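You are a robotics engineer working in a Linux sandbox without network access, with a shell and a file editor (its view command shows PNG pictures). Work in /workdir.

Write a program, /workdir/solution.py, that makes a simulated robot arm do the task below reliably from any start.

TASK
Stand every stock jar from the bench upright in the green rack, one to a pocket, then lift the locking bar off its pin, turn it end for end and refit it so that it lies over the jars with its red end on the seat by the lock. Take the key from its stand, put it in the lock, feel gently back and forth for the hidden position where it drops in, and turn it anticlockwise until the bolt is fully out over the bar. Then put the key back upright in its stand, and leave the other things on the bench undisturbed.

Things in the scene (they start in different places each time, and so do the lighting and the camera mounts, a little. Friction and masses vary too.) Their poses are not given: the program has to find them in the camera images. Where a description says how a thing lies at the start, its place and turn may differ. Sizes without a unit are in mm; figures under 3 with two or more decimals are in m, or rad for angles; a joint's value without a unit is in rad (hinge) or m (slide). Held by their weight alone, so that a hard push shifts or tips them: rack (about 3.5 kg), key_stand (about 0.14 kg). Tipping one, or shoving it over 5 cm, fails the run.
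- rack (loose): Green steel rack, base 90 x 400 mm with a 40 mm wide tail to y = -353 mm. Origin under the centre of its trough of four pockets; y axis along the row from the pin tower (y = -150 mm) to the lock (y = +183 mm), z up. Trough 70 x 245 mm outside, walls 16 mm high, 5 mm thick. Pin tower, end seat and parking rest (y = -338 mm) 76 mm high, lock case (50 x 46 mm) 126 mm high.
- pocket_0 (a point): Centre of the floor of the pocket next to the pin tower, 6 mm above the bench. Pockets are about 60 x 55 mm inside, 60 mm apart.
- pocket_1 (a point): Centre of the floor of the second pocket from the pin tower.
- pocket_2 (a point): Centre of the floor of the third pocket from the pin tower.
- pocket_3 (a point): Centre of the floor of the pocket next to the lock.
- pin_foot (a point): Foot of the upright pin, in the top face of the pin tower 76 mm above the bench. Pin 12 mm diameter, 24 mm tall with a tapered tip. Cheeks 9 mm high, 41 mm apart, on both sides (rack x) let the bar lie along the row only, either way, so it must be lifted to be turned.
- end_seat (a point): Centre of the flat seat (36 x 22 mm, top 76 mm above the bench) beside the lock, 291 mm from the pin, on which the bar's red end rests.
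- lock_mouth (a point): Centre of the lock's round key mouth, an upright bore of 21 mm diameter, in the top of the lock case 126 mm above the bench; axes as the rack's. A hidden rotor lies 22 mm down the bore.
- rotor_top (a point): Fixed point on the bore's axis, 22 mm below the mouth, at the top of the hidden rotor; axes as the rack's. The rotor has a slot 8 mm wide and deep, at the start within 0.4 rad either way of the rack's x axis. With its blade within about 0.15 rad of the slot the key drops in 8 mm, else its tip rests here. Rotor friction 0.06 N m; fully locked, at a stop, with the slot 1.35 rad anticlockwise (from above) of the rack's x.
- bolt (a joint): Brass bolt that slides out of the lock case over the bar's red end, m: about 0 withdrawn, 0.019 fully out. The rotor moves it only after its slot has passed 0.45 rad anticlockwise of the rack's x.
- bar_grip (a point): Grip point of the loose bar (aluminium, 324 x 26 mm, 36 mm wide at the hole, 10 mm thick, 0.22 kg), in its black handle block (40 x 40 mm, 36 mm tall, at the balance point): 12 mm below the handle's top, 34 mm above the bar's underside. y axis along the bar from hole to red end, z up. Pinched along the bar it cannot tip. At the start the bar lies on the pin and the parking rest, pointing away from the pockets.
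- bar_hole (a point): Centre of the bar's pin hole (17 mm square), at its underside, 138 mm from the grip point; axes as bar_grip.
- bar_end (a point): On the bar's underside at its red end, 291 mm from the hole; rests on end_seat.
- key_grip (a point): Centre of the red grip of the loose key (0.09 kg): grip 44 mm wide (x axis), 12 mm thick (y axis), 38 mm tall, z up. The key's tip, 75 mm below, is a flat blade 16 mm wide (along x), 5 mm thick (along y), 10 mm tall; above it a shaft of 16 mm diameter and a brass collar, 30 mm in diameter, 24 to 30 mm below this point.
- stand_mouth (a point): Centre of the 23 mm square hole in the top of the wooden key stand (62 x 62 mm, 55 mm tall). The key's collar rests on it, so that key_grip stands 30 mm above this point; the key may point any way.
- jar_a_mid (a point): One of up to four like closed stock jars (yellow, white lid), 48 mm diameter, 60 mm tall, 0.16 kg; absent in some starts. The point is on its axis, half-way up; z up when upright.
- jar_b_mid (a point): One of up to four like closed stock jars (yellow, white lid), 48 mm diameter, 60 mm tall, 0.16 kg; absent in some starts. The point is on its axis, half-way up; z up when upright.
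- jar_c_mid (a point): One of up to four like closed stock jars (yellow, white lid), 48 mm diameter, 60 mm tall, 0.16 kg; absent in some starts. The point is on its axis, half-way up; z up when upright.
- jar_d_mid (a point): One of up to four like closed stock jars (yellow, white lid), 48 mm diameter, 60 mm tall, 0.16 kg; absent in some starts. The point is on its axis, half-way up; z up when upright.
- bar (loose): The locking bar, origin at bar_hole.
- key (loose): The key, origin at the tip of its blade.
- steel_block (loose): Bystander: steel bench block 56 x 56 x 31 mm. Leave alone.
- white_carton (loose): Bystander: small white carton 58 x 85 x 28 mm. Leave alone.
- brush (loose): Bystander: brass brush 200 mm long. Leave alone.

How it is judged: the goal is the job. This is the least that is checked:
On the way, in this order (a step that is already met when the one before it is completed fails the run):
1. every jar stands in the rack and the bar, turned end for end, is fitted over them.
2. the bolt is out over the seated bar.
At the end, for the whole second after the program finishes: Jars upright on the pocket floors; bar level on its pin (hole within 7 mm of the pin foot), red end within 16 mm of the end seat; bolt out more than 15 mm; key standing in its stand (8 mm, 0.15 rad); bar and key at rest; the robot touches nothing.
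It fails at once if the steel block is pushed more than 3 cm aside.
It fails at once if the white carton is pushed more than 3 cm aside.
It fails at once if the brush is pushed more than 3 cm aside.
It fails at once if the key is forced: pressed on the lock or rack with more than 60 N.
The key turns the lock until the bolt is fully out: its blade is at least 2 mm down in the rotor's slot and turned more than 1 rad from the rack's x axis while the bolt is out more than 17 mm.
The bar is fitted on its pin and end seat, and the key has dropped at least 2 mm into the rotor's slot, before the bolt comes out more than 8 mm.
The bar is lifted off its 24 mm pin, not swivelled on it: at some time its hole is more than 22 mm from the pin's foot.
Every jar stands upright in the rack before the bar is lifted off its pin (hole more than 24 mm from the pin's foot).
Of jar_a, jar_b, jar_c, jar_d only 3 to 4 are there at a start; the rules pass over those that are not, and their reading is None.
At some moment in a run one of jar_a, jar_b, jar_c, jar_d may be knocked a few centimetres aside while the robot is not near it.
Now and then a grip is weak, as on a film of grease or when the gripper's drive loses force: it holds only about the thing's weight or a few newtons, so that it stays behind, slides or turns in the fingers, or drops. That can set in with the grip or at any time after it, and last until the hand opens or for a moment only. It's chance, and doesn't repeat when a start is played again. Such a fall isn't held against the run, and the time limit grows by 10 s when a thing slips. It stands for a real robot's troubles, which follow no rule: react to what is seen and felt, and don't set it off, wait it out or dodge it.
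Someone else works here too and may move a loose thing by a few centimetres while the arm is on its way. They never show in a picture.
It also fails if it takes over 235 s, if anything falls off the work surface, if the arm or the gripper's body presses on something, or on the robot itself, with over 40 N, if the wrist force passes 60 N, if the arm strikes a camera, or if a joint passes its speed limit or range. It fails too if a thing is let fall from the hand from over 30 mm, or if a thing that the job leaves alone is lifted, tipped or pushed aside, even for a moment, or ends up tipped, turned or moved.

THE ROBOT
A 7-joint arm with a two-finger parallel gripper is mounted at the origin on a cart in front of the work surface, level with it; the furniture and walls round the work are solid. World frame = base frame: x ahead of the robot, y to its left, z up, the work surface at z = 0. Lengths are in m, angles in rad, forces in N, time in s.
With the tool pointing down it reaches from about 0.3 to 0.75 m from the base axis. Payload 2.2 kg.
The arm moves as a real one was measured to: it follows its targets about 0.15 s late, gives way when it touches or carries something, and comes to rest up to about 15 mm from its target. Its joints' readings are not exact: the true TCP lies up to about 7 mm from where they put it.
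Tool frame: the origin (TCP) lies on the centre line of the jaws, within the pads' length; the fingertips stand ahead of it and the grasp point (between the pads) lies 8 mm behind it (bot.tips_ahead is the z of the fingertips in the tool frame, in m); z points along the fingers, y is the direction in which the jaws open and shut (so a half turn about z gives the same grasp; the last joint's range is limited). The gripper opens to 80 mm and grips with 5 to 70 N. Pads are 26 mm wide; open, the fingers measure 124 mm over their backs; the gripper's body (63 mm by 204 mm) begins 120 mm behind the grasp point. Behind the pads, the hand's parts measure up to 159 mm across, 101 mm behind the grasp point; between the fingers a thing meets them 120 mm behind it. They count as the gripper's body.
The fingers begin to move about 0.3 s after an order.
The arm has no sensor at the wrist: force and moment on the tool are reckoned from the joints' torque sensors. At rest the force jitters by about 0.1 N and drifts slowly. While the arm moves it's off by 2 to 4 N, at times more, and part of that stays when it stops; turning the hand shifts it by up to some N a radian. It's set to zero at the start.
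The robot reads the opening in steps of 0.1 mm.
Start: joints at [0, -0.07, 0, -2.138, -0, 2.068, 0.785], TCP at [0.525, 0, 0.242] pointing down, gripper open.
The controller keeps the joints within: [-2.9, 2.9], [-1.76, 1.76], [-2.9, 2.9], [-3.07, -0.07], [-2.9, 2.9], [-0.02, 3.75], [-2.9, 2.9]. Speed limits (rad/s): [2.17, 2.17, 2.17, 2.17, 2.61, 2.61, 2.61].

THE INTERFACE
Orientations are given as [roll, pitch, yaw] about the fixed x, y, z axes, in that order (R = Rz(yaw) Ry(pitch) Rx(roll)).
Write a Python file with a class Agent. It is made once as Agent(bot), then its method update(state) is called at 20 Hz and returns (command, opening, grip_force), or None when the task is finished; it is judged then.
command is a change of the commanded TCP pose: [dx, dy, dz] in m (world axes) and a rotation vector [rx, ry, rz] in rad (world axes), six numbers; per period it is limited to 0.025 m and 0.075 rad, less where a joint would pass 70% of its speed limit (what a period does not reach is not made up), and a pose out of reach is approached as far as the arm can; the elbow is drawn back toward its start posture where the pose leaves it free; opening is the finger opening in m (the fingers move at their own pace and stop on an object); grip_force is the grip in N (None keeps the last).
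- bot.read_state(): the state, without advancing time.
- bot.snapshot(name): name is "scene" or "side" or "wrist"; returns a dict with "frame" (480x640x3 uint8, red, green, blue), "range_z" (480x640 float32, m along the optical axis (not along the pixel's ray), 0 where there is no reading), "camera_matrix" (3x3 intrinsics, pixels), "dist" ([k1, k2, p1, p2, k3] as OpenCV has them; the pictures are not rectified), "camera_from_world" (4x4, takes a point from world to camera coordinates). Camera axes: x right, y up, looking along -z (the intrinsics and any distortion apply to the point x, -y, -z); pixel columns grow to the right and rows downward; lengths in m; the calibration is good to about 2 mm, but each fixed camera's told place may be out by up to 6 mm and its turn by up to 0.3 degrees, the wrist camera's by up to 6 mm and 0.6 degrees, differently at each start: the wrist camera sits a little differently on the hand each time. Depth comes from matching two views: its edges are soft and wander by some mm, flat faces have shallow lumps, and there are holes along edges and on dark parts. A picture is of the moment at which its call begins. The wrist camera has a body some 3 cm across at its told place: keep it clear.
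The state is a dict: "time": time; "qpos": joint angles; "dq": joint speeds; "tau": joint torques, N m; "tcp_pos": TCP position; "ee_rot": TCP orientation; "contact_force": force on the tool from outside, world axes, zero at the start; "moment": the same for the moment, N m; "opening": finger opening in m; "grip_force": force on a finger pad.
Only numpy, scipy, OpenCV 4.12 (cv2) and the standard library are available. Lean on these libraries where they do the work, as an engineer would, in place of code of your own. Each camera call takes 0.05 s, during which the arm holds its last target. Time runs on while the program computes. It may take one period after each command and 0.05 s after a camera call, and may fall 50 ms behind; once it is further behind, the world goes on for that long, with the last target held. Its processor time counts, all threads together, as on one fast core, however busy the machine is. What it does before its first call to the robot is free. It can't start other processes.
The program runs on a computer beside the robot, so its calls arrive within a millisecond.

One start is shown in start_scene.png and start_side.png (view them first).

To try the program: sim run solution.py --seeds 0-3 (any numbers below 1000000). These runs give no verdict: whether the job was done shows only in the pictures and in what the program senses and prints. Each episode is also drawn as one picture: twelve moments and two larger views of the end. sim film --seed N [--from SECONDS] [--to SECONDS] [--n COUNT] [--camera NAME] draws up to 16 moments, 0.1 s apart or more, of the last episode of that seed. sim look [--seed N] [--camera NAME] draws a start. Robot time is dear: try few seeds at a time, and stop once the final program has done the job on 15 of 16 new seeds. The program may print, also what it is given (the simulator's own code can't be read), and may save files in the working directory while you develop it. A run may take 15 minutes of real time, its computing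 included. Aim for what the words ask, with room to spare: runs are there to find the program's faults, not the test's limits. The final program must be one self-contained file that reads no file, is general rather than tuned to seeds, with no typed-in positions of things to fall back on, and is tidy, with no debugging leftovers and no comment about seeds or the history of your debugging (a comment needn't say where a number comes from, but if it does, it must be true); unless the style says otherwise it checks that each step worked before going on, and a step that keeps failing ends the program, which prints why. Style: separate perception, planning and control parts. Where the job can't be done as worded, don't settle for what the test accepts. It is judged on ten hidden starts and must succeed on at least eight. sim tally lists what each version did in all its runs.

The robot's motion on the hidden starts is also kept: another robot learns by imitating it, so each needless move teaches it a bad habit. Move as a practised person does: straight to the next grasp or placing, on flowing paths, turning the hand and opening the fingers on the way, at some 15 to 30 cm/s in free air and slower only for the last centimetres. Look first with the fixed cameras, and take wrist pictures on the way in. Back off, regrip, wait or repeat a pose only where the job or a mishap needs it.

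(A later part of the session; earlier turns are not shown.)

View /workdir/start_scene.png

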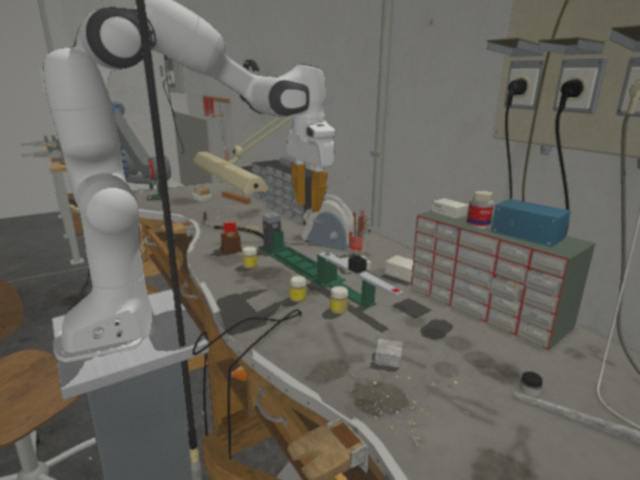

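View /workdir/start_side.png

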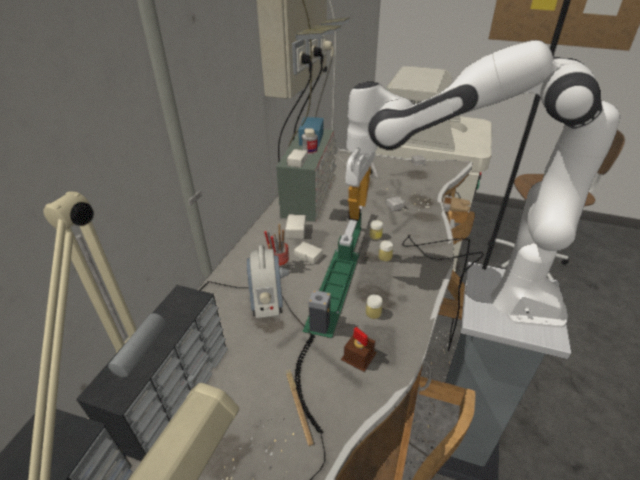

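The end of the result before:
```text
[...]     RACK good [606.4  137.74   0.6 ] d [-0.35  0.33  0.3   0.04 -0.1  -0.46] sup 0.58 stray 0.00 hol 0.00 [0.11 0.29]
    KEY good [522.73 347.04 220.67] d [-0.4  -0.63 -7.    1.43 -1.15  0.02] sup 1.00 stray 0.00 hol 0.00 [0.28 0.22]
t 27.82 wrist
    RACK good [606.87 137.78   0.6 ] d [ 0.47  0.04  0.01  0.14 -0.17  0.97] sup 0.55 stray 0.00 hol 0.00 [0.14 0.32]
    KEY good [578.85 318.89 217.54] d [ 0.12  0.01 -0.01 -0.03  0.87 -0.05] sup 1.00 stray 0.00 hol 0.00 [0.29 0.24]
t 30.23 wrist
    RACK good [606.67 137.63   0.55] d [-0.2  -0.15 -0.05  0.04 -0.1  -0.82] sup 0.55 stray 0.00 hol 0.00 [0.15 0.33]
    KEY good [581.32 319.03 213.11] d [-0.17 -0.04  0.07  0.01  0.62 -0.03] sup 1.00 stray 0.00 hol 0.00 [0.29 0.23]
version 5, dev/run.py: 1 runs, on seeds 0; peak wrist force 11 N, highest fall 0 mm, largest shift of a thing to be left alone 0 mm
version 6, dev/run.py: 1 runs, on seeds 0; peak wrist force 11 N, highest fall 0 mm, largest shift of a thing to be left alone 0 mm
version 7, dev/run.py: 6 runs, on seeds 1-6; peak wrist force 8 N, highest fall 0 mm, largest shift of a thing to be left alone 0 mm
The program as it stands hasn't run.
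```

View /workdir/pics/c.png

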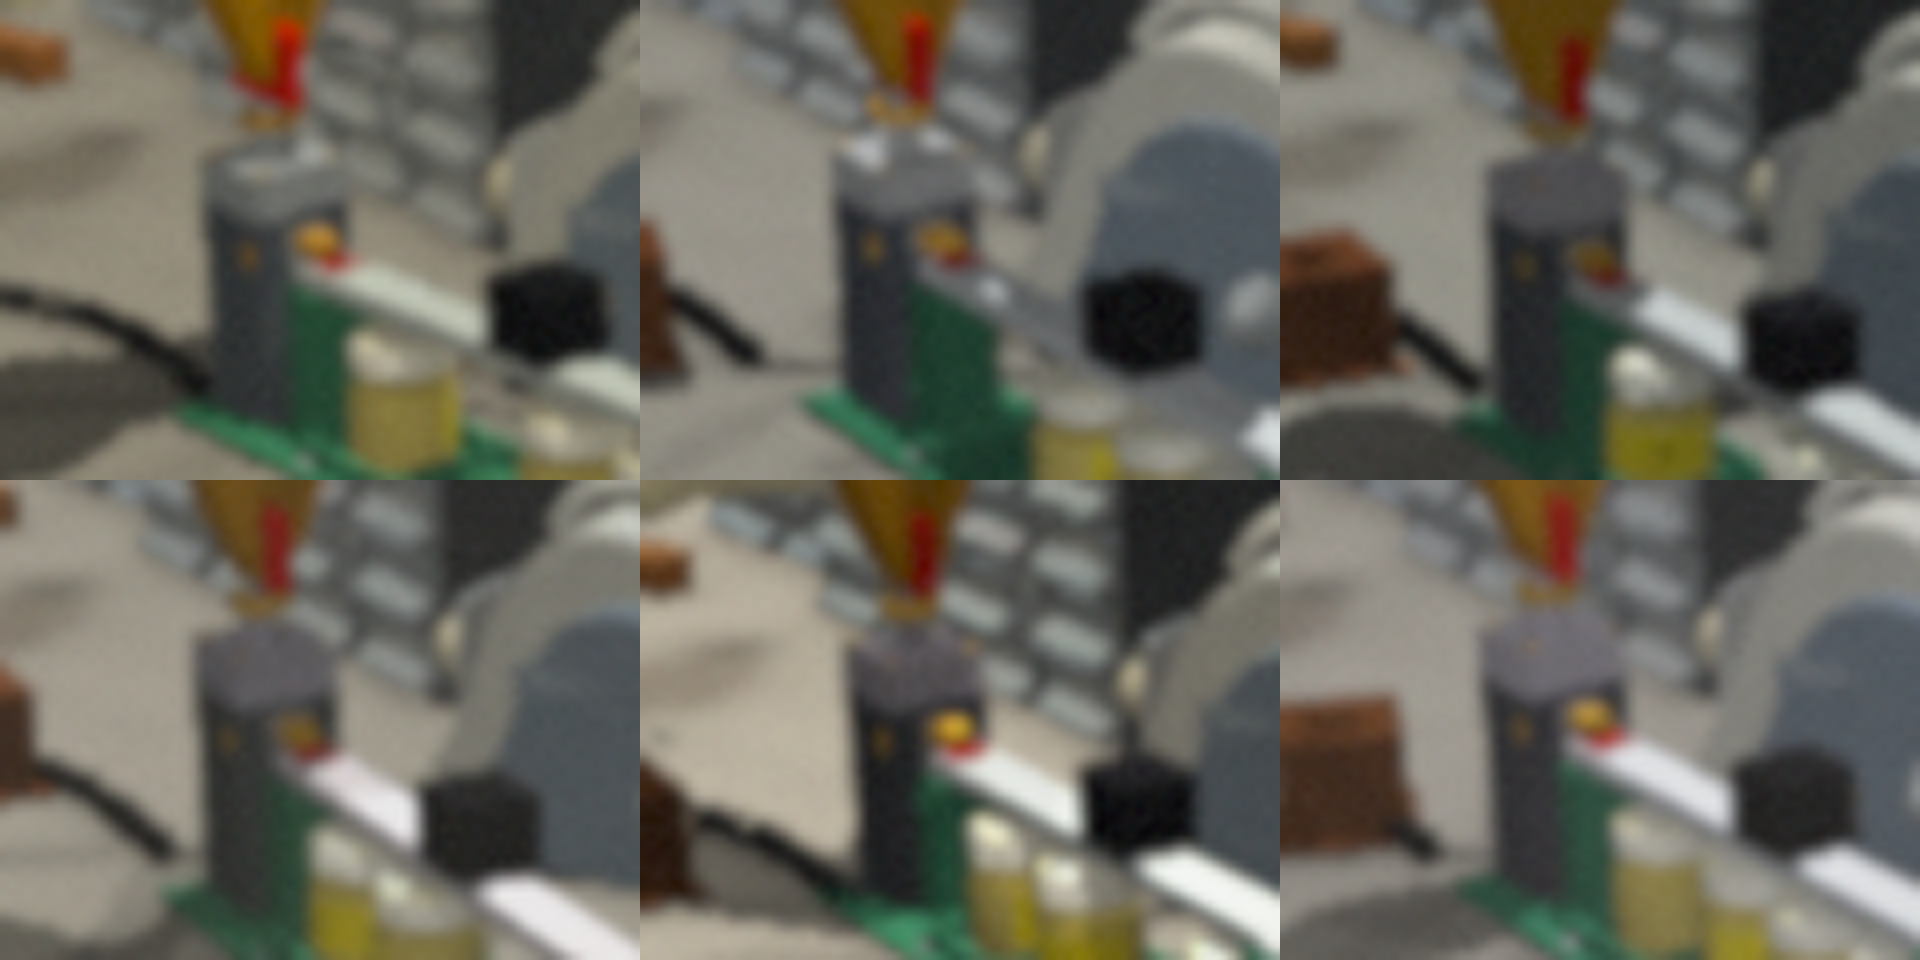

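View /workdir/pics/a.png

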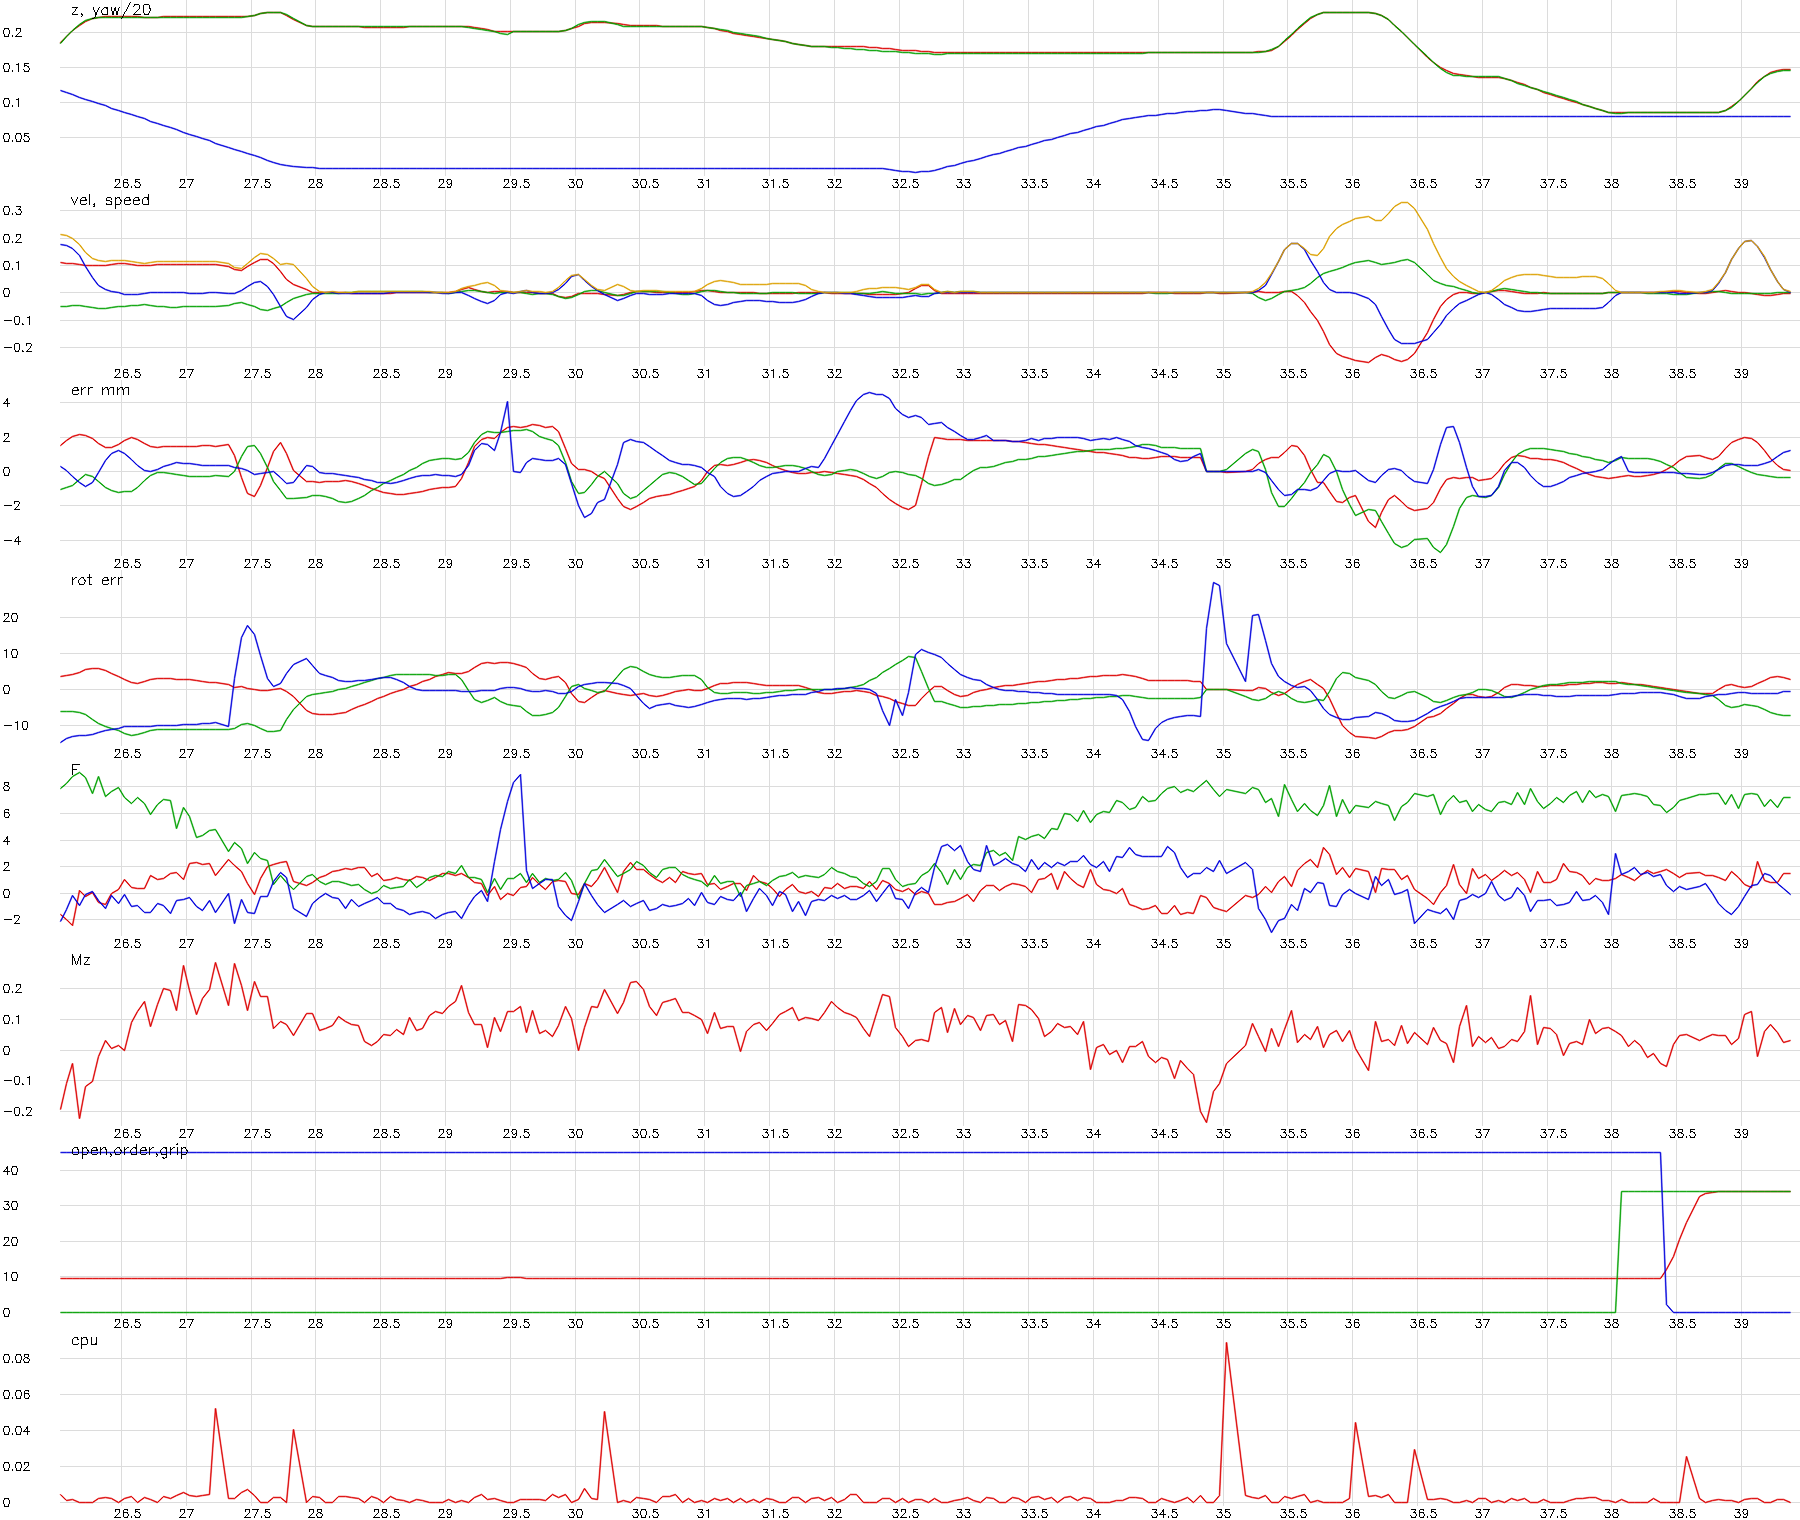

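```bash
cd /workdir; python3 - <<'E'
s=open('dev/armsim.py').read()
s=s.replace("smooth=0.):","smooth=0.,bias=(0,.8,0,-.6,0,.2,0),fl=0.,ks=1.):\n        s.bias=np.array(bias);s.fl=fl;s.f0=np.array(f);s.ks=ks").replace("+np.array([0,.8,0,-.6,0,.2,0])","+s.bias").replace("[400]*3+[15]*3","[400*s.ks]*3+[15]*3")
open('dev/armsim.py','w').write(s)
E
cat > dev/fitarm.py <<'E'
import sys
from util import *
from armsim import *
from multiprocessing import Pool
log,_,_=load(sys.argv[1]); log=[l for l in log if l['time']<float(sys.argv[2])]
g=lambda k:np.array([l[k] for l in log]); t=g('time'); cmd=g('cmd')
x0=np.r_[.6,.6,.45,.6,.75,.9,.45, .9,.3,1,.3,.4,.2,.15, .18,.3,.16,.12,.06,.08,.04, 7.4,.55,15,.033,1]
def kw(y): x=x0*np.exp(y[:26]); return dict(f=x[:7],visc=x[7:14],arm=x[14:21],delay=x[21],ms=x[22],dx=x[23],gain=x[24],ks=x[25],bias=np.array([0,.8,0,-.6,0,.2,0])+y[26:])
def sim(y):
    s=Sim(**kw(y));P=[]
    for i in range(len(t)-1):
        p,R,J=fk(s.q); P.append(np.r_[p-log[i]['tcp_pos'],.2*Ro.from_matrix(R@Ro.from_euler('xyz',log[i]['ee_rot']).as_matrix().T).as_rotvec()])
        s.F[2]=-1.57*(log[i]['grip_force']>10 and log[i]['order']==0)
        while s.t<t[i+1]-.076: s.step(np.zeros(6))
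        s.step(cmd[i])
    return np.array(P)*1000
def res(y): e=sim(y)[12:]; e=np.sign(e)*np.sqrt(2*(np.sqrt(1+e*e)-1)); return np.r_[e.ravel(),np.diff(e,axis=0).ravel()*2,y*2]
if __name__=='__main__':
  with Pool(4) as p:
    y=np.zeros(len(x0)+7)
    for it in range(6):
        R=p.map(res,[y]+list(y+.05*np.eye(len(y)))); J=(np.array(R[1:])-R[0]).T/.05
        y=y-np.linalg.solve(J.T@J+20*np.eye(len(y)),J.T@R[0])
    print({k:np.round(v,2).tolist() for k,v in kw(y).items()}); e=sim(y); print(np.sqrt((e**2).mean(0))); pickle.dump(kw(y),open('data/arm_%s.pkl'%sys.argv[1],'wb'))
    plot([('pos',t[:-1],e[:,:3]),('rot',t[:-1],e[:,3:]*5),('dq',t,np.clip(g('dq'),-.2,.2)),('tau',t,g('tau'))],'pics/a.png',H=280)
E
for k in 70098 2939 78294 67439; do OMP_NUM_THREADS=1 python3 dev/fitarm.py $k 25; done
```

View /workdir/pics/a.png

```text
{'f': [0.81, 1.31, 0.71, 0.96, 0.8, 0.91, 0.49], 'visc': [0.64, 0.61, 0.65, 0.34, 0.3, 0.08, 0.04], 'arm': [0.15, 0.29, 0.14, 0.13, 0.05, 0.04, 0.03], 'delay': 7.66, 'ms': 1.0, 'dx': 41.52, 'gain': 0.04, 'ks': 1.95, 'bias': [0.03, 1.79, -0.01, -1.24, 0.05, -0.05, -0.08]}
[0.66571284 0.36863627 0.81524525 0.24308443 0.48701382 0.14168785]
{'f': [0.89, 1.41, 0.79, 1.03, 0.81, 0.89, 0.49], 'visc': [0.73, 0.81, 0.91, 0.44, 0.28, 0.07, 0.04], 'arm': [0.13, 0.27, 0.15, 0.12, 0.05, 0.04, 0.03], 'delay': 7.72, 'ms': 1.07, 'dx': 43.72, 'gain': 0.05, 'ks': 2.07, 'bias': [0.08, 1.89, -0.03, -1.32, 0.06, -0.08, -0.08]}
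[0.65218191 0.41002786 0.65380623 0.25341671 0.4658128  0.16559096]
{'f': [0.83, 1.36, 0.75, 1.01, 0.79, 0.9, 0.48], 'visc': [0.64, 0.72, 0.64, 0.46, 0.31, 0.07, 0.04], 'arm': [0.12, 0.29, 0.15, 0.11, 0.05, 0.04, 0.03], 'delay': 7.73, 'ms': 1.06, 'dx': 43.94, 'gain': 0.04, 'ks': 2.07, 'bias': [0.03, 1.76, 0.01, -1.26, 0.03, -0.06, -0.07]}
[0.72884512 0.44728234 0.7223208  0.22892703 0.46583854 0.14665089]
{'f': [0.82, 1.38, 0.67, 1.03, 0.79, 0.9, 0.49], 'visc': [0.67, 0.93, 0.67, 0.35, 0.28, 0.07, 0.04], 'arm': [0.14, 0.28, 0.15, 0.13, 0.05, 0.04, 0.03], 'delay': 7.75, 'ms': 1.05, 'dx': 43.37, 'gain': 0.04, 'ks': 2.05, 'bias': [0.12, 2.01, -0.04, -1.34, 0.08, -0.08, -0.08]}
[0.73769524 0.39580274 0.7577823  0.27726934 0.49063446 0.15806392]
```

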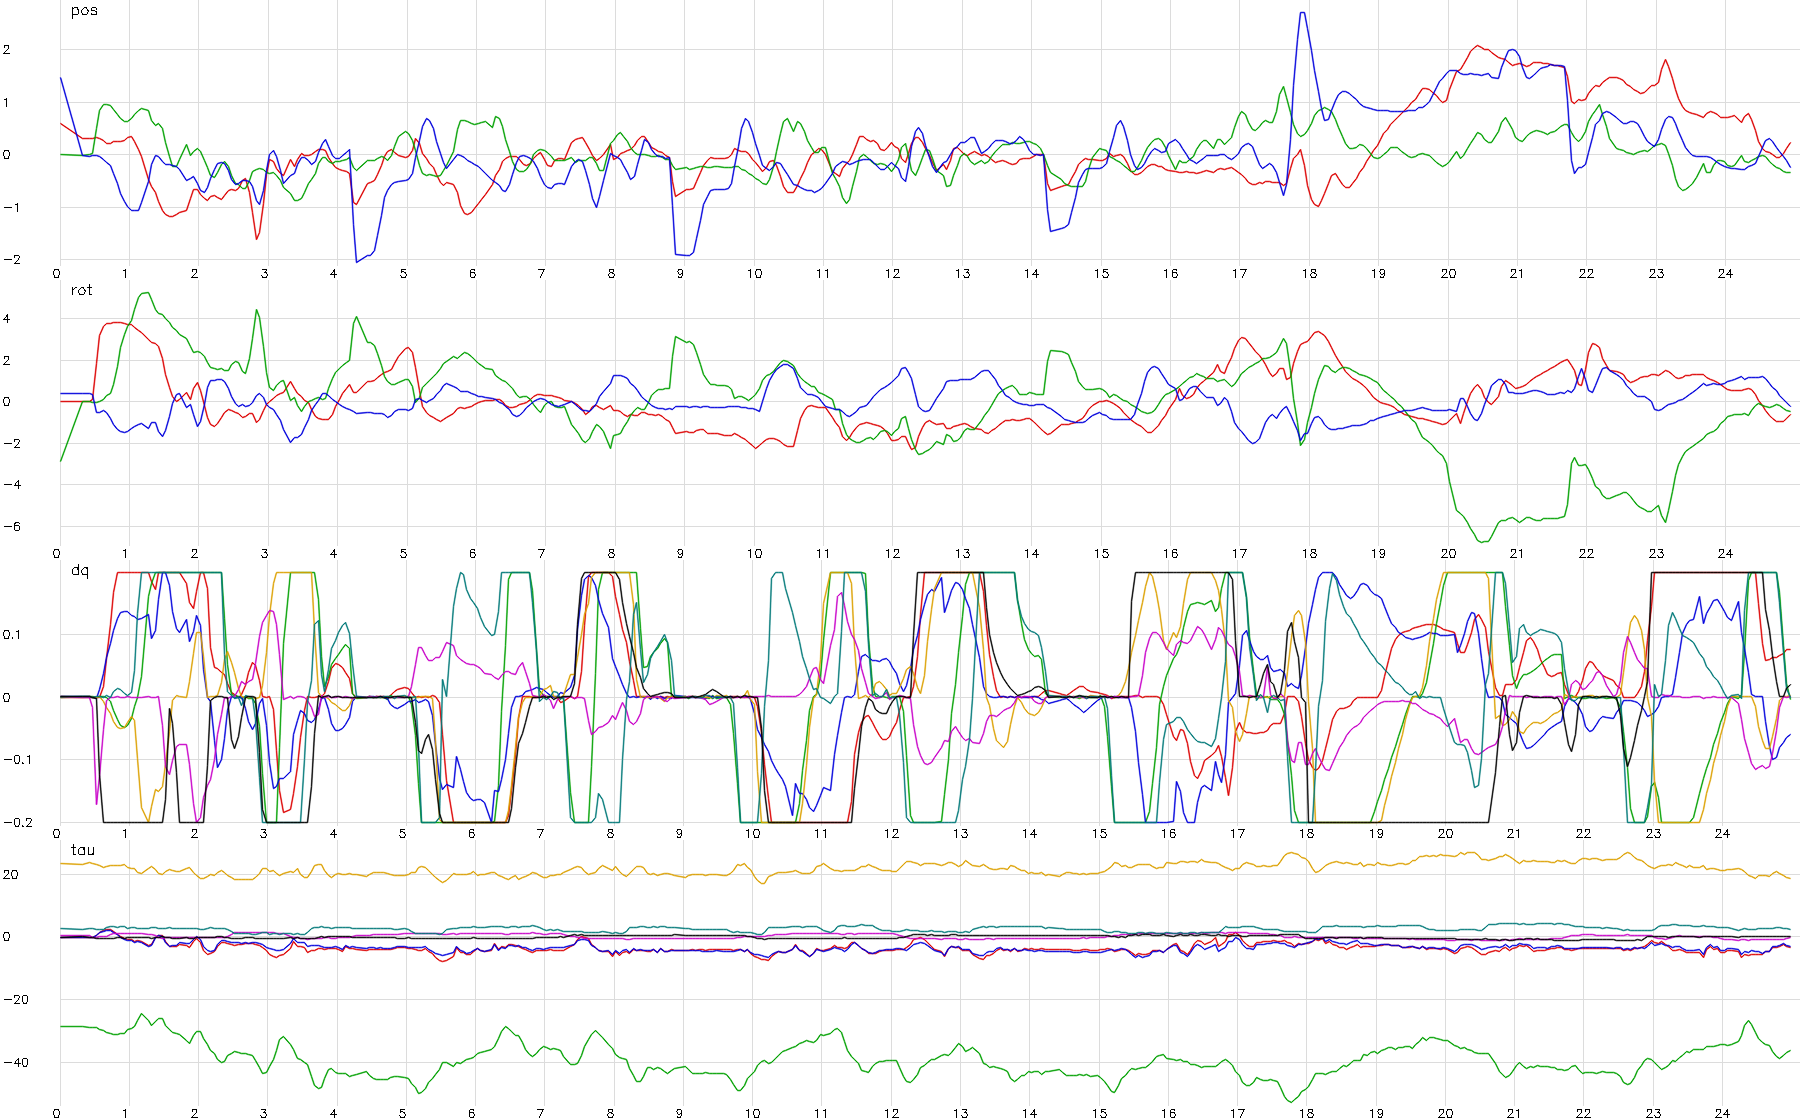

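```bash
cd /workdir; cp data/arm_70098.pkl data/arm.pkl; PYTHONPATH=dev python3 - <<'E'
from ed import sub
s=open('parts/4a_arm.py').read()
a=s.index('    LAG ='); b=s.index('    def __init__')
s=s[:a]+'''    LAG = 0.125
    GAIN, DAMPING_GAIN, INTEGRAL_GAIN, STICK_GAIN = 0.12, 0.025, 3.0, 400.0
    PV, MV, TW, CALM, PL, NS = 0.01, 0.01, 1.0, 0.09, 1.3, 0.9
    ERROR_LIMIT = np.array([0.006, 0.006, 0.006, 0.015, 0.015, 0.015])
    JOINT_SPRING = np.diag([40.0, 30.0, 50.0, 25.0, 35.0, 25.0, 10.0])
    JOINT_DAMPER = np.diag([4.7, 6.7, 5.7, 5.4, 3.3, 2.1, 1.05])
    FLANGE_SPRING = np.diag([780.0, 780.0, 780.0, 15.0, 15.0, 15.0])
    FLANGE_DAMPER = np.diag([42.0, 42.0, 42.0, 2.0, 2.0, 2.0])
    LINK_MASS = {3: 5.0, 4: 3.0, 6: 2.7}        # lumped at these links' origins, kg
    FRICTION = np.array([0.8, 1.3, 0.7, 0.95, 0.78, 0.88, 0.47])
    HAND_WEIGHT = 3.0                           # the part that the arm does not hold up by itself

'''+s[b:]
a=s.index('        limit = self.INTEGRAL_LIMIT'); b=s.index('        step = twist_between(self.commanded')
s=s[:a]+'''        error = np.clip(twist_between(self.pose, due), -self.ERROR_LIMIT, self.ERROR_LIMIT) * self.stiff
        to_joints = np.linalg.pinv(self.jacobian)
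        spring, damper, inertia = self.impedance()
        error[3:5] *= self.TW
        joint_error = to_joints @ error

        # A joint that the path moves needs its friction; one at rest is urged toward the path.
        elbow = (np.eye(7) - to_joints @ self.jacobian)[2] * -self.NS * self.joints[2]
        wanted = np.tanh((to_joints @ velocity + elbow) / self.PV)
        self.push += wanted * np.abs(wanted) - wanted ** 2 * self.push
        self.push = np.clip(self.push + self.STICK_GAIN * PERIOD * joint_error, -self.PL, self.PL)
        # The integral learns from the joints that move, so that a stuck joint does not wind it up.
        moving = np.tanh(np.abs(self.joint_speeds) / self.MV) ** 2
        calm = 1 / (1 + (norm(velocity[:3]) / self.CALM) ** 2 + (norm(velocity[3:]) / 0.4) ** 2)
        self.integral += self.INTEGRAL_GAIN * PERIOD * calm * moving * (spring @ joint_error)
        self.integral = np.clip(self.integral, -3 * self.FRICTION, 3 * self.FRICTION)

        torque = (inertia @ to_joints @ acceleration + damper @ to_joints @ velocity + self.integral
                  + self.FRICTION * self.push + self.jacobian[2] * (self.HAND_WEIGHT + self.load_weight))
        offset = (self.jacobian @ np.linalg.solve(spring, torque) - self.reading_error + self.GAIN * error
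                  + self.DAMPING_GAIN * (due_velocity - self.jacobian @ self.joint_speeds) * self.stiff)

'''+s[b:]
s=s.replace('''        self.velocity = self.jacobian @ state["dq"]
''','''        self.joint_speeds = np.array(state["dq"])
''').replace("np.zeros(6), np.zeros(7)","np.zeros(7), np.zeros(7)").replace("        self.extra_lead = 0.0\n","        self.extra_lead, self.load_weight = 0.0, 0.0\n")
open('parts/4a_arm.py','w').write(s)
s=open('dev/servo.py').read()
s=s.replace("e=Stroke(rise(-.02),d.end-.1,speed=.04)","e=Stroke(rise(-.02),d.end+(-.1 if len(ends)%3 else .6),speed=.04)").replace("Stroke(rise(z-cur[2]),t)","Stroke(rise(z-cur[2]),t,.18)").replace("h.end-.35)","h.end-.35,.18)").replace("(.55,.35,.08,.6),(.6,.2,.17,0)","(.45,.42,.08,.6),(.59,.3,.17,0)")
s=s.replace("a=Arm(s.state(),C)","s.F[2]=-dd*.5; a=Arm(s.state(),C)").replace("((.8,1),(1.3,0))","((.85,1),(1.15,-1))").replace("((.6,0),(1.6,0),(1,2),(1,0))","((.7,0),(1.4,0),(1,2),(1,0))")
s=s.replace("best=dict(LAG=.11,GAIN=.2,INTEGRAL_GAIN=3,DAMPING_GAIN=0.,PR=.5,PV=.03,PE=.008,CALM=.1); step=dict(LAG=.01,GAIN=.12,INTEGRAL_GAIN=.8,DAMPING_GAIN=.015)","best=dict(LAG=.125,GAIN=.15,INTEGRAL_GAIN=3,DAMPING_GAIN=0.025,STICK_GAIN=300,PV=.01,MV=.01,TW=.7,CALM=.1,PL=1.3,NS=.9); step=dict(LAG=.005,GAIN=.1,INTEGRAL_GAIN=.7,DAMPING_GAIN=.012,PL=.2)").replace("            for x in c: x['PR']=min(x['PR'],1)\n","").replace("range(16)","range(24)").replace("round(v,4)","float(round(v,4))")
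open('dev/servo.py','w').write(s)
E
time OMP_NUM_THREADS=1 python3 dev/servo.py
```

View /workdir/pics/a.png

```text
1.4477669569774403
1.252 {'LAG': 0.125, 'GAIN': 0.214, 'INTEGRAL_GAIN': 2.625, 'DAMPING_GAIN': 0.025, 'STICK_GAIN': 300.0, 'PV': 0.01, 'MV': 0.01, 'TW': 0.7, 'CALM': 0.1, 'PL': 0.835, 'NS': 0.5819}
1.246 {'LAG': 0.1279, 'GAIN': 0.214, 'INTEGRAL_GAIN': 2.625, 'DAMPING_GAIN': 0.025, 'STICK_GAIN': 300.0, 'PV': 0.01, 'MV': 0.01, 'TW': 0.7, 'CALM': 0.1, 'PL': 0.835, 'NS': 0.52}
1.243 {'LAG': 0.1279, 'GAIN': 0.214, 'INTEGRAL_GAIN': 3.5301, 'DAMPING_GAIN': 0.025, 'STICK_GAIN': 285.4218, 'PV': 0.01, 'MV': 0.01, 'TW': 0.7, 'CALM': 0.0765, 'PL': 0.835, 'NS': 0.52}
1.241 {'LAG': 0.1279, 'GAIN': 0.181, 'INTEGRAL_GAIN': 3.5301, 'DAMPING_GAIN': 0.025, 'STICK_GAIN': 285.4218, 'PV': 0.0153, 'MV': 0.0045, 'TW': 0.7, 'CALM': 0.0765, 'PL': 0.835, 'NS': 0.5768}
1.232 {'LAG': 0.1279, 'GAIN': 0.181, 'INTEGRAL_GAIN': 3.5301, 'DAMPING_GAIN': 0.0342, 'STICK_GAIN': 285.4218, 'PV': 0.0153, 'MV': 0.0048, 'TW': 0.572, 'CALM': 0.0765, 'PL': 0.835, 'NS': 0.5768}
1.228 {'LAG': 0.1279, 'GAIN': 0.181, 'INTEGRAL_GAIN': 3.379, 'DAMPING_GAIN': 0.0296, 'STICK_GAIN': 285.4218, 'PV': 0.0153, 'MV': 0.0043, 'TW': 0.572, 'CALM': 0.0765, 'PL': 0.835, 'NS': 0.5768}
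1.224 {'LAG': 0.122, 'GAIN': 0.2073, 'INTEGRAL_GAIN': 3.379, 'DAMPING_GAIN': 0.0333, 'STICK_GAIN': 285.4218, 'PV': 0.0218, 'MV': 0.0043, 'TW': 0.572, 'CALM': 0.0658, 'PL': 0.835, 'NS': 0.5768}
1.191 {'LAG': 0.122, 'GAIN': 0.1801, 'INTEGRAL_GAIN': 3.7798, 'DAMPING_GAIN': 0.0333, 'STICK_GAIN': 375.9004, 'PV': 0.0218, 'MV': 0.0028, 'TW': 0.3603, 'CALM': 0.0658, 'PL': 0.9375, 'NS': 0.5768}
0.7 0 fine rms [0.4 0.3 0.6 2.5 2.4 1.9] max [0.9 0.8 1.6 5.6 5.8 4.3] all 5.2 0.3085409444876176
1.4 0 fine rms [0.5 0.4 0.3 3.4 2.4 2. ] max [1.9 0.8 0.8 8.2 8.1 7.5] all 4.7 0.35286636373224406
1 2 fine rms [0.3 0.5 0.8 1.  0.6 1.3] max [0.8 1.2 2.  1.9 2.1 4.7] all 5.5 0.33719758555307794
1 0 fine rms [0.3 0.3 0.4 0.6 0.5 1.1] max [0.8 0.7 1.2 1.3 1.4 3.5] all 4.3 0.26538495788499544

real	7m44.334s
user	27m32.780s
sys	0m0.307s
```

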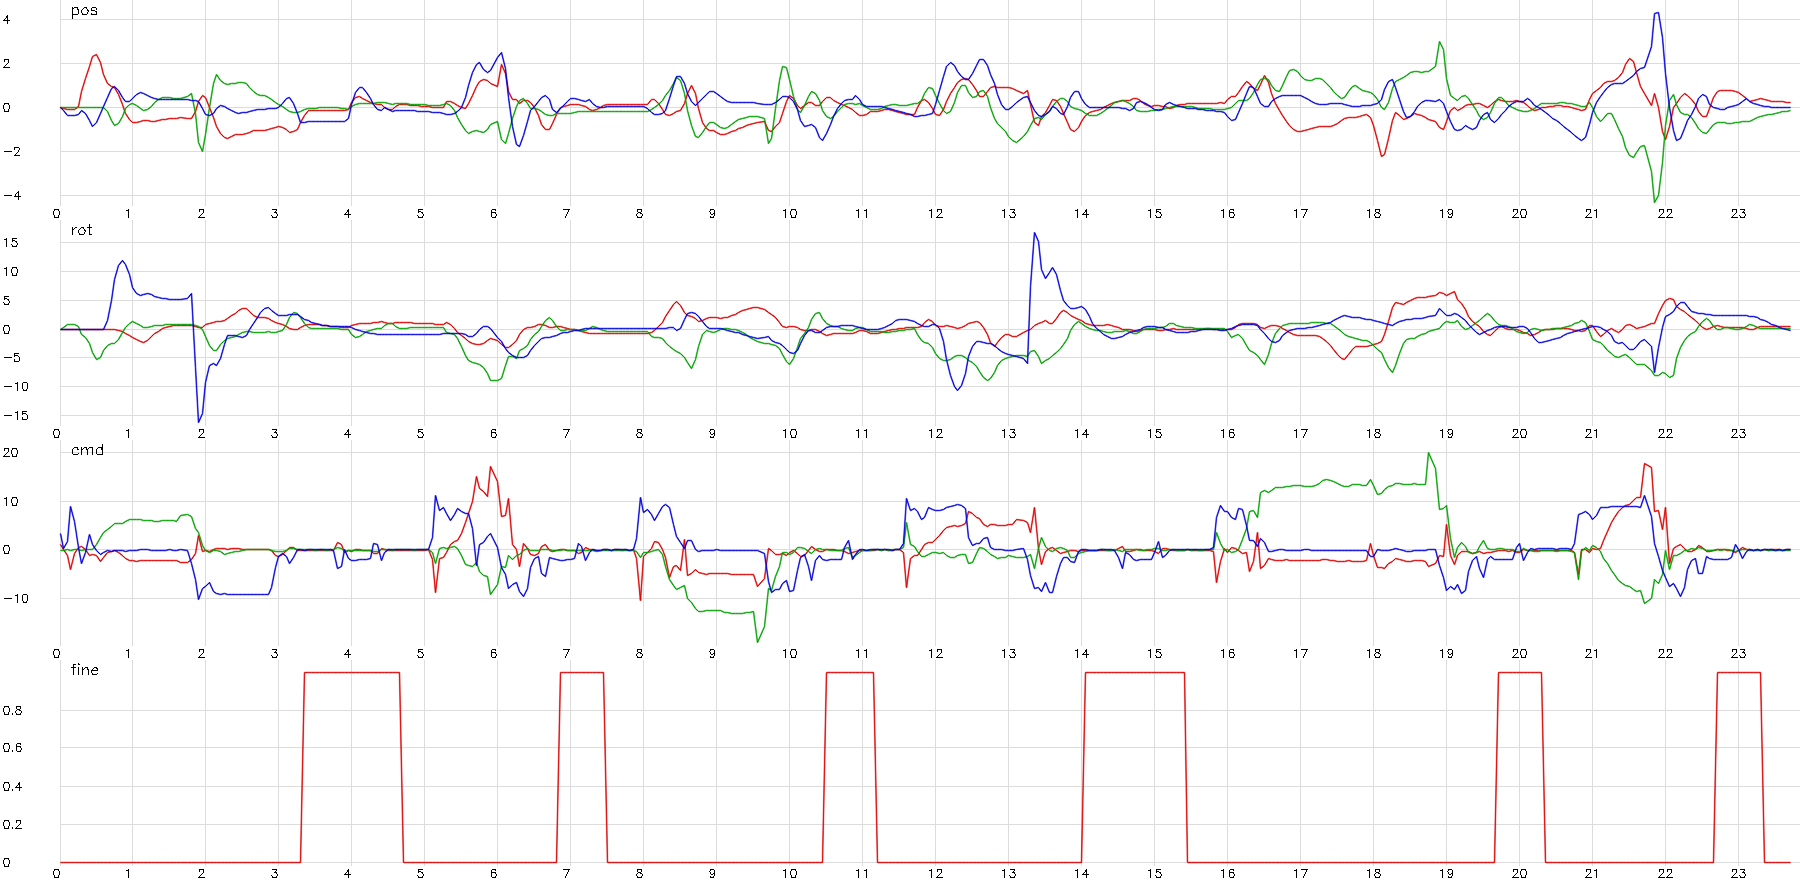

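```bash
cd /workdir; PYTHONPATH=dev python3 - <<'E'
from ed import sub
sub('4a_arm','''0.12, 0.025, 3.0, 400.0
    PV, MV, TW, CALM, PL, NS = 0.01, 0.01, 1.0, 0.09, 1.3, 0.9
''','''0.18, 0.03, 3.5, 330.0
    ELBOW_RATE = 0.6                            # at which the controller draws the elbow back, 1/s
''')
s=open('parts/4a_arm.py').read()
s=s.replace("        error[3:5] *= self.TW\n","").replace("self.ERROR_LIMIT) * self.stiff\n","self.ERROR_LIMIT)\n        error *= self.stiff * [1, 1, 1, 0.5, 0.5, 1]\n").replace('self.NS','self.ELBOW_RATE').replace('self.PV','0.018').replace('self.PL','0.9').replace('self.MV','0.005').replace('self.CALM','0.07')
open('parts/4a_arm.py','w').write(s)
from util import *
np.set_printoptions(precision=3,suppress=True)
for k,T in ((2939,1.4),(78091,6.1)):
    log,shots,fits=load(k); l=min(log,key=lambda l:abs(l['time']-T)); g=next(x for x in log if x['time']>T and x['grip_force']>10); print(l['tcp_pos'],g['tcp_pos'],np.linalg.norm(l['tcp_pos']-g['tcp_pos']),g['time'],[round(s['state']['time'],2) for s in shots if abs(s['state']['time']-T)<1.5])
log,shots,fits=load(84909)
for l in log:
    if 12.3<l['time']<13.4: print(round(l['time'],2),l['tcp_pos'],round(l['grip_force'],1),l['opening'],l['contact_force'][2].round(1))
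log,shots,fits=load(67439)
print([(round(l['time'],2),round(l['grip_force'])) for l in log if 25.2<l['time']<26])
E
python3 dev/shots.py 79676 15 24
```

View /workdir/pics/b.png

```text
t 15.38 wrist
    JAR good [ 474.47 -252.88   30.04] d [ 2.67 -1.34  0.04 -0.03 -0.04 -0.  ] sup 0.99 stray 0.00 hol 0.00 [0.21 0.23]
t 17.18 wrist
    RACK good [599.32  97.06   0.32] d [ 0.21  0.37  0.22 -0.13  0.01  3.43] sup 0.55 stray 0.00 hol 0.00 [0.87 0.8 ]
    JAR good [ 518.98 -158.6   127.41] d [-0.02 -0.18  0.09 -2.23 -0.07 -0.01] sup 0.98 stray 0.00 hol 0.00 [0.27 0.3 ]
t 17.73 wrist
    RACK good [599.4   96.67   0.39] d [ 0.07 -0.4   0.07 -0.08  0.   -4.69] sup 0.67 stray 0.00 hol 0.00 [0.19 0.77]
    JAR good [584.77 -27.4  153.49] d [ 0.03 -0.09 -0.03 -2.66 -0.05 -0.02] sup 0.98 stray 0.00 hol 0.02 [0.24 0.29]
t 19.43 wrist
    JAR good [601.95   7.04  36.24] d [ -0.23  -0.38  -0.05 -12.09  -2.03  -0.01] sup 0.98 stray 0.00 hol 0.05 [0.24 0.21]
t 20.48 wrist
    RACK good [599.79  96.83   0.47] d [0.39 0.17 0.08 0.03 0.01 0.61] sup 0.46 stray 0.00 hol 0.00 [0.2  0.52]
    BAR good [ 606.2  -191.68  110.34] d [-0.12 -0.6  -0.16  0.24  1.6  10.44] sup 0.97 stray 0.00 hol 0.00 [0.33 0.39]
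t 21.03 wrist
    RACK good [600.24  97.16   0.39] d [ 0.45  0.32 -0.09 -0.07 -0.07 -2.29] sup 0.49 stray 0.00 hol 0.02 [0.28 0.62]
    BAR good [ 606.51 -191.57  110.48] d [  0.53  -0.21   0.21  -0.1    0.15 -11.77] sup 0.96 stray 0.00 hol 0.00 [0.2  0.29]
Traceback (most recent call last):
  File "<stdin>", line 10, in <module>
  File "/workdir/dev/util.py", line 1, in <module>
    import pickle,cv2,numpy as np
ModuleNotFoundError: No module named 'cv2'
```

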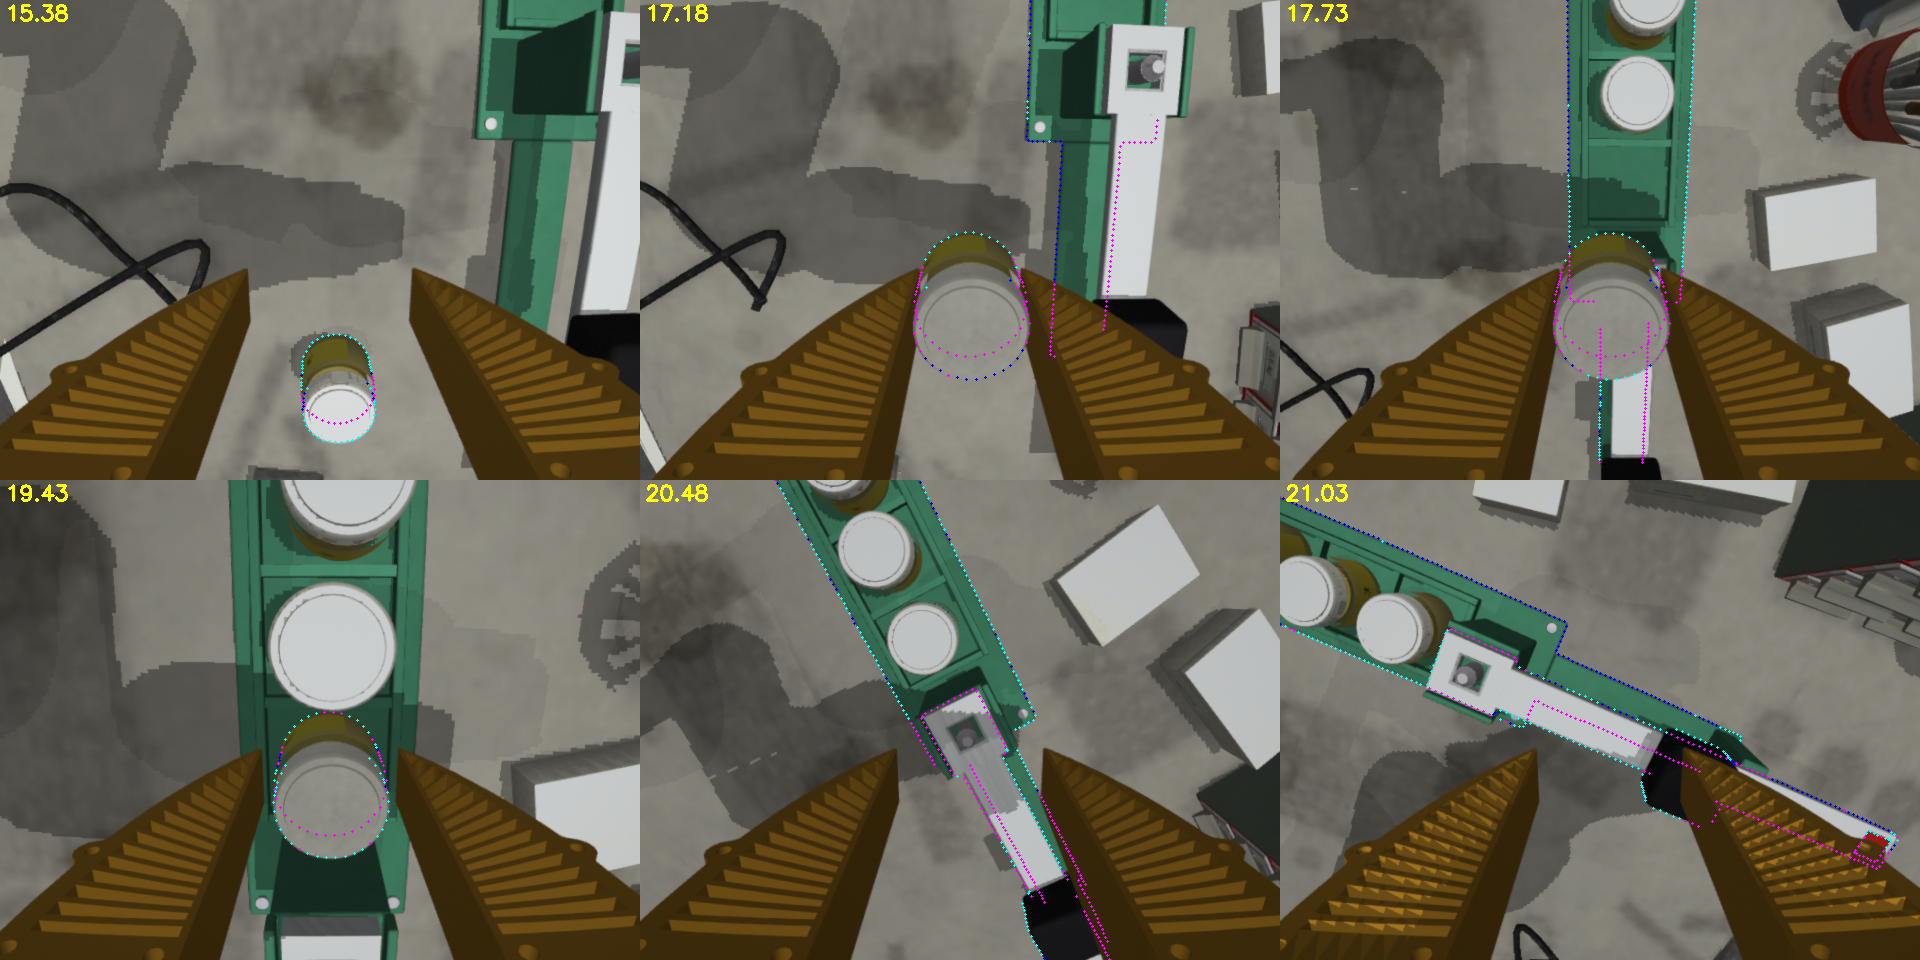

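```bash
cd /workdir; grep -c "self.PV" parts/4a_arm.py; python3 - <<'E'
import sys; sys.path.append('dev')
from util import *
np.set_printoptions(precision=3,suppress=True)
for k,T in ((2939,1.4),(78091,6.1)):
    log,shots,fits=load(k); l=min(log,key=lambda l:abs(l['time']-T)); g=next(x for x in log if x['time']>T and x['grip_force']>10); print(l['tcp_pos'],g['tcp_pos'],np.linalg.norm(l['tcp_pos']-g['tcp_pos']),g['time'],[round(s['state']['time'],2) for s in shots if abs(s['state']['time']-T)<1.5])
log,shots,fits=load(84909)
for l in log:
    if 12.4<l['time']<13.3: print(round(l['time'],2),l['tcp_pos'],round(l['grip_force'],1),l['opening'],l['contact_force'][2].round(1))
log,shots,fits=load(67439)
print([(round(l['time'],2),round(l['grip_force'])) for l in log if 25.2<l['time']<26])
E
python3 dev/shots.py 2939 0 2.5;python3 dev/shots.py 78091 6 7.6
```

```text
0
[0.512 0.054 0.185] [0.524 0.091 0.034] 0.15569295635454325 2.6 [0.0, 0.05, 0.25, 1.0, 1.55, 1.65]
[0.551 0.089 0.107] [ 0.456 -0.175  0.034] 0.2896592474797384 7.8917 [5.04, 6.29, 6.84, 6.94]
12.43 [ 0.486 -0.234  0.033] 0.0 0.058232 -0.2
12.47 [ 0.486 -0.233  0.033] 0.0 0.05336 -0.2
12.53 [ 0.487 -0.233  0.033] 0.7 0.048372 -0.4
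12.57 [ 0.487 -0.233  0.033] 30.0 0.045124 0.8
12.62 [ 0.487 -0.233  0.033] 30.0 0.045124 1.5
12.68 [ 0.487 -0.233  0.033] 30.0 0.045124 0.5
12.72 [ 0.487 -0.233  0.033] 30.0 0.045124 -1.3
12.78 [ 0.487 -0.233  0.034] 7.9 0.046632 -0.7
12.82 [ 0.488 -0.234  0.037] 5.5 0.04698 -2.2
12.88 [ 0.489 -0.233  0.042] 5.2 0.046864 -2.1
12.93 [ 0.49  -0.231  0.049] 5.2 0.046632 -2.0
12.97 [ 0.491 -0.226  0.058] 5.2 0.046168 -0.8
13.03 [ 0.493 -0.22   0.068] 5.0 0.044312 -1.5
13.07 [ 0.496 -0.212  0.078] 0.0 0.034684 -0.5
13.12 [ 0.499 -0.201  0.088] 0.0 0.024592 -0.2
13.18 [ 0.503 -0.189  0.097] 0.0 0.014616 0.5
13.22 [ 0.507 -0.177  0.106] 0.0 0.005684 0.9
13.28 [ 0.51  -0.166  0.113] 0.0 0.001972 1.3
[(25.23, 45), (25.27, 45), (25.32, 45), (25.38, 45), (25.43, 25), (25.48, 8), (25.52, 7), (25.57, 45), (25.62, 45), (25.68, 45), (25.73, 45), (25.77, 45), (25.82, 45), (25.88, 45), (25.93, 45), (25.98, 45)]
t 0.25 wrist
    RACK good [604.83  79.74   0.35] d [-7.05 -7.14  0.28 -0.14 -0.02 -5.15] sup 0.81 stray 0.00 hol 0.00 [0.1  0.42]
t 1.00 wrist
    JAR good [504.7  101.49  30.26] d [ 0.49 -4.29  0.26 -0.01 -0.01 -0.  ] sup 1.00 stray 0.00 hol 0.00 [0.31 0.29]
t 1.55 wrist
    JAR good [519.1   93.63  30.25] d [14.4  -7.86 -0.01 -0.01  0.01 -0.  ] sup 1.00 stray 0.00 hol 0.08 [0.68 0.6 ]
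t 1.65 wrist
    JAR good [521.9   92.6   30.21] d [ 2.8  -1.04 -0.04 -0.05  0.    0.  ] sup 0.99 stray 0.00 hol 0.00 [0.32 0.33]
t 6.29 wrist
    JAR None
t 6.84 wrist
    JAR BAD [ 462.52 -180.01   30.1 ] d [-5.88 15.81  0.1  -0.01  0.02 -0.  ] sup 0.99 stray 0.00 hol 0.41 [0.73 0.64]
    JAR good [ 457.73 -172.87   30.07] d [-4.68  4.95  0.07  0.01 -0.07 -0.  ] sup 0.98 stray 0.00 hol 0.00 [0.3  0.24]
t 6.94 wrist
    JAR good [ 457.58 -172.8    30.17] d [-0.14  0.07  0.1  -0.05 -0.   -0.  ] sup 0.98 stray 0.00 hol 0.00 [0.29 0.24]
```

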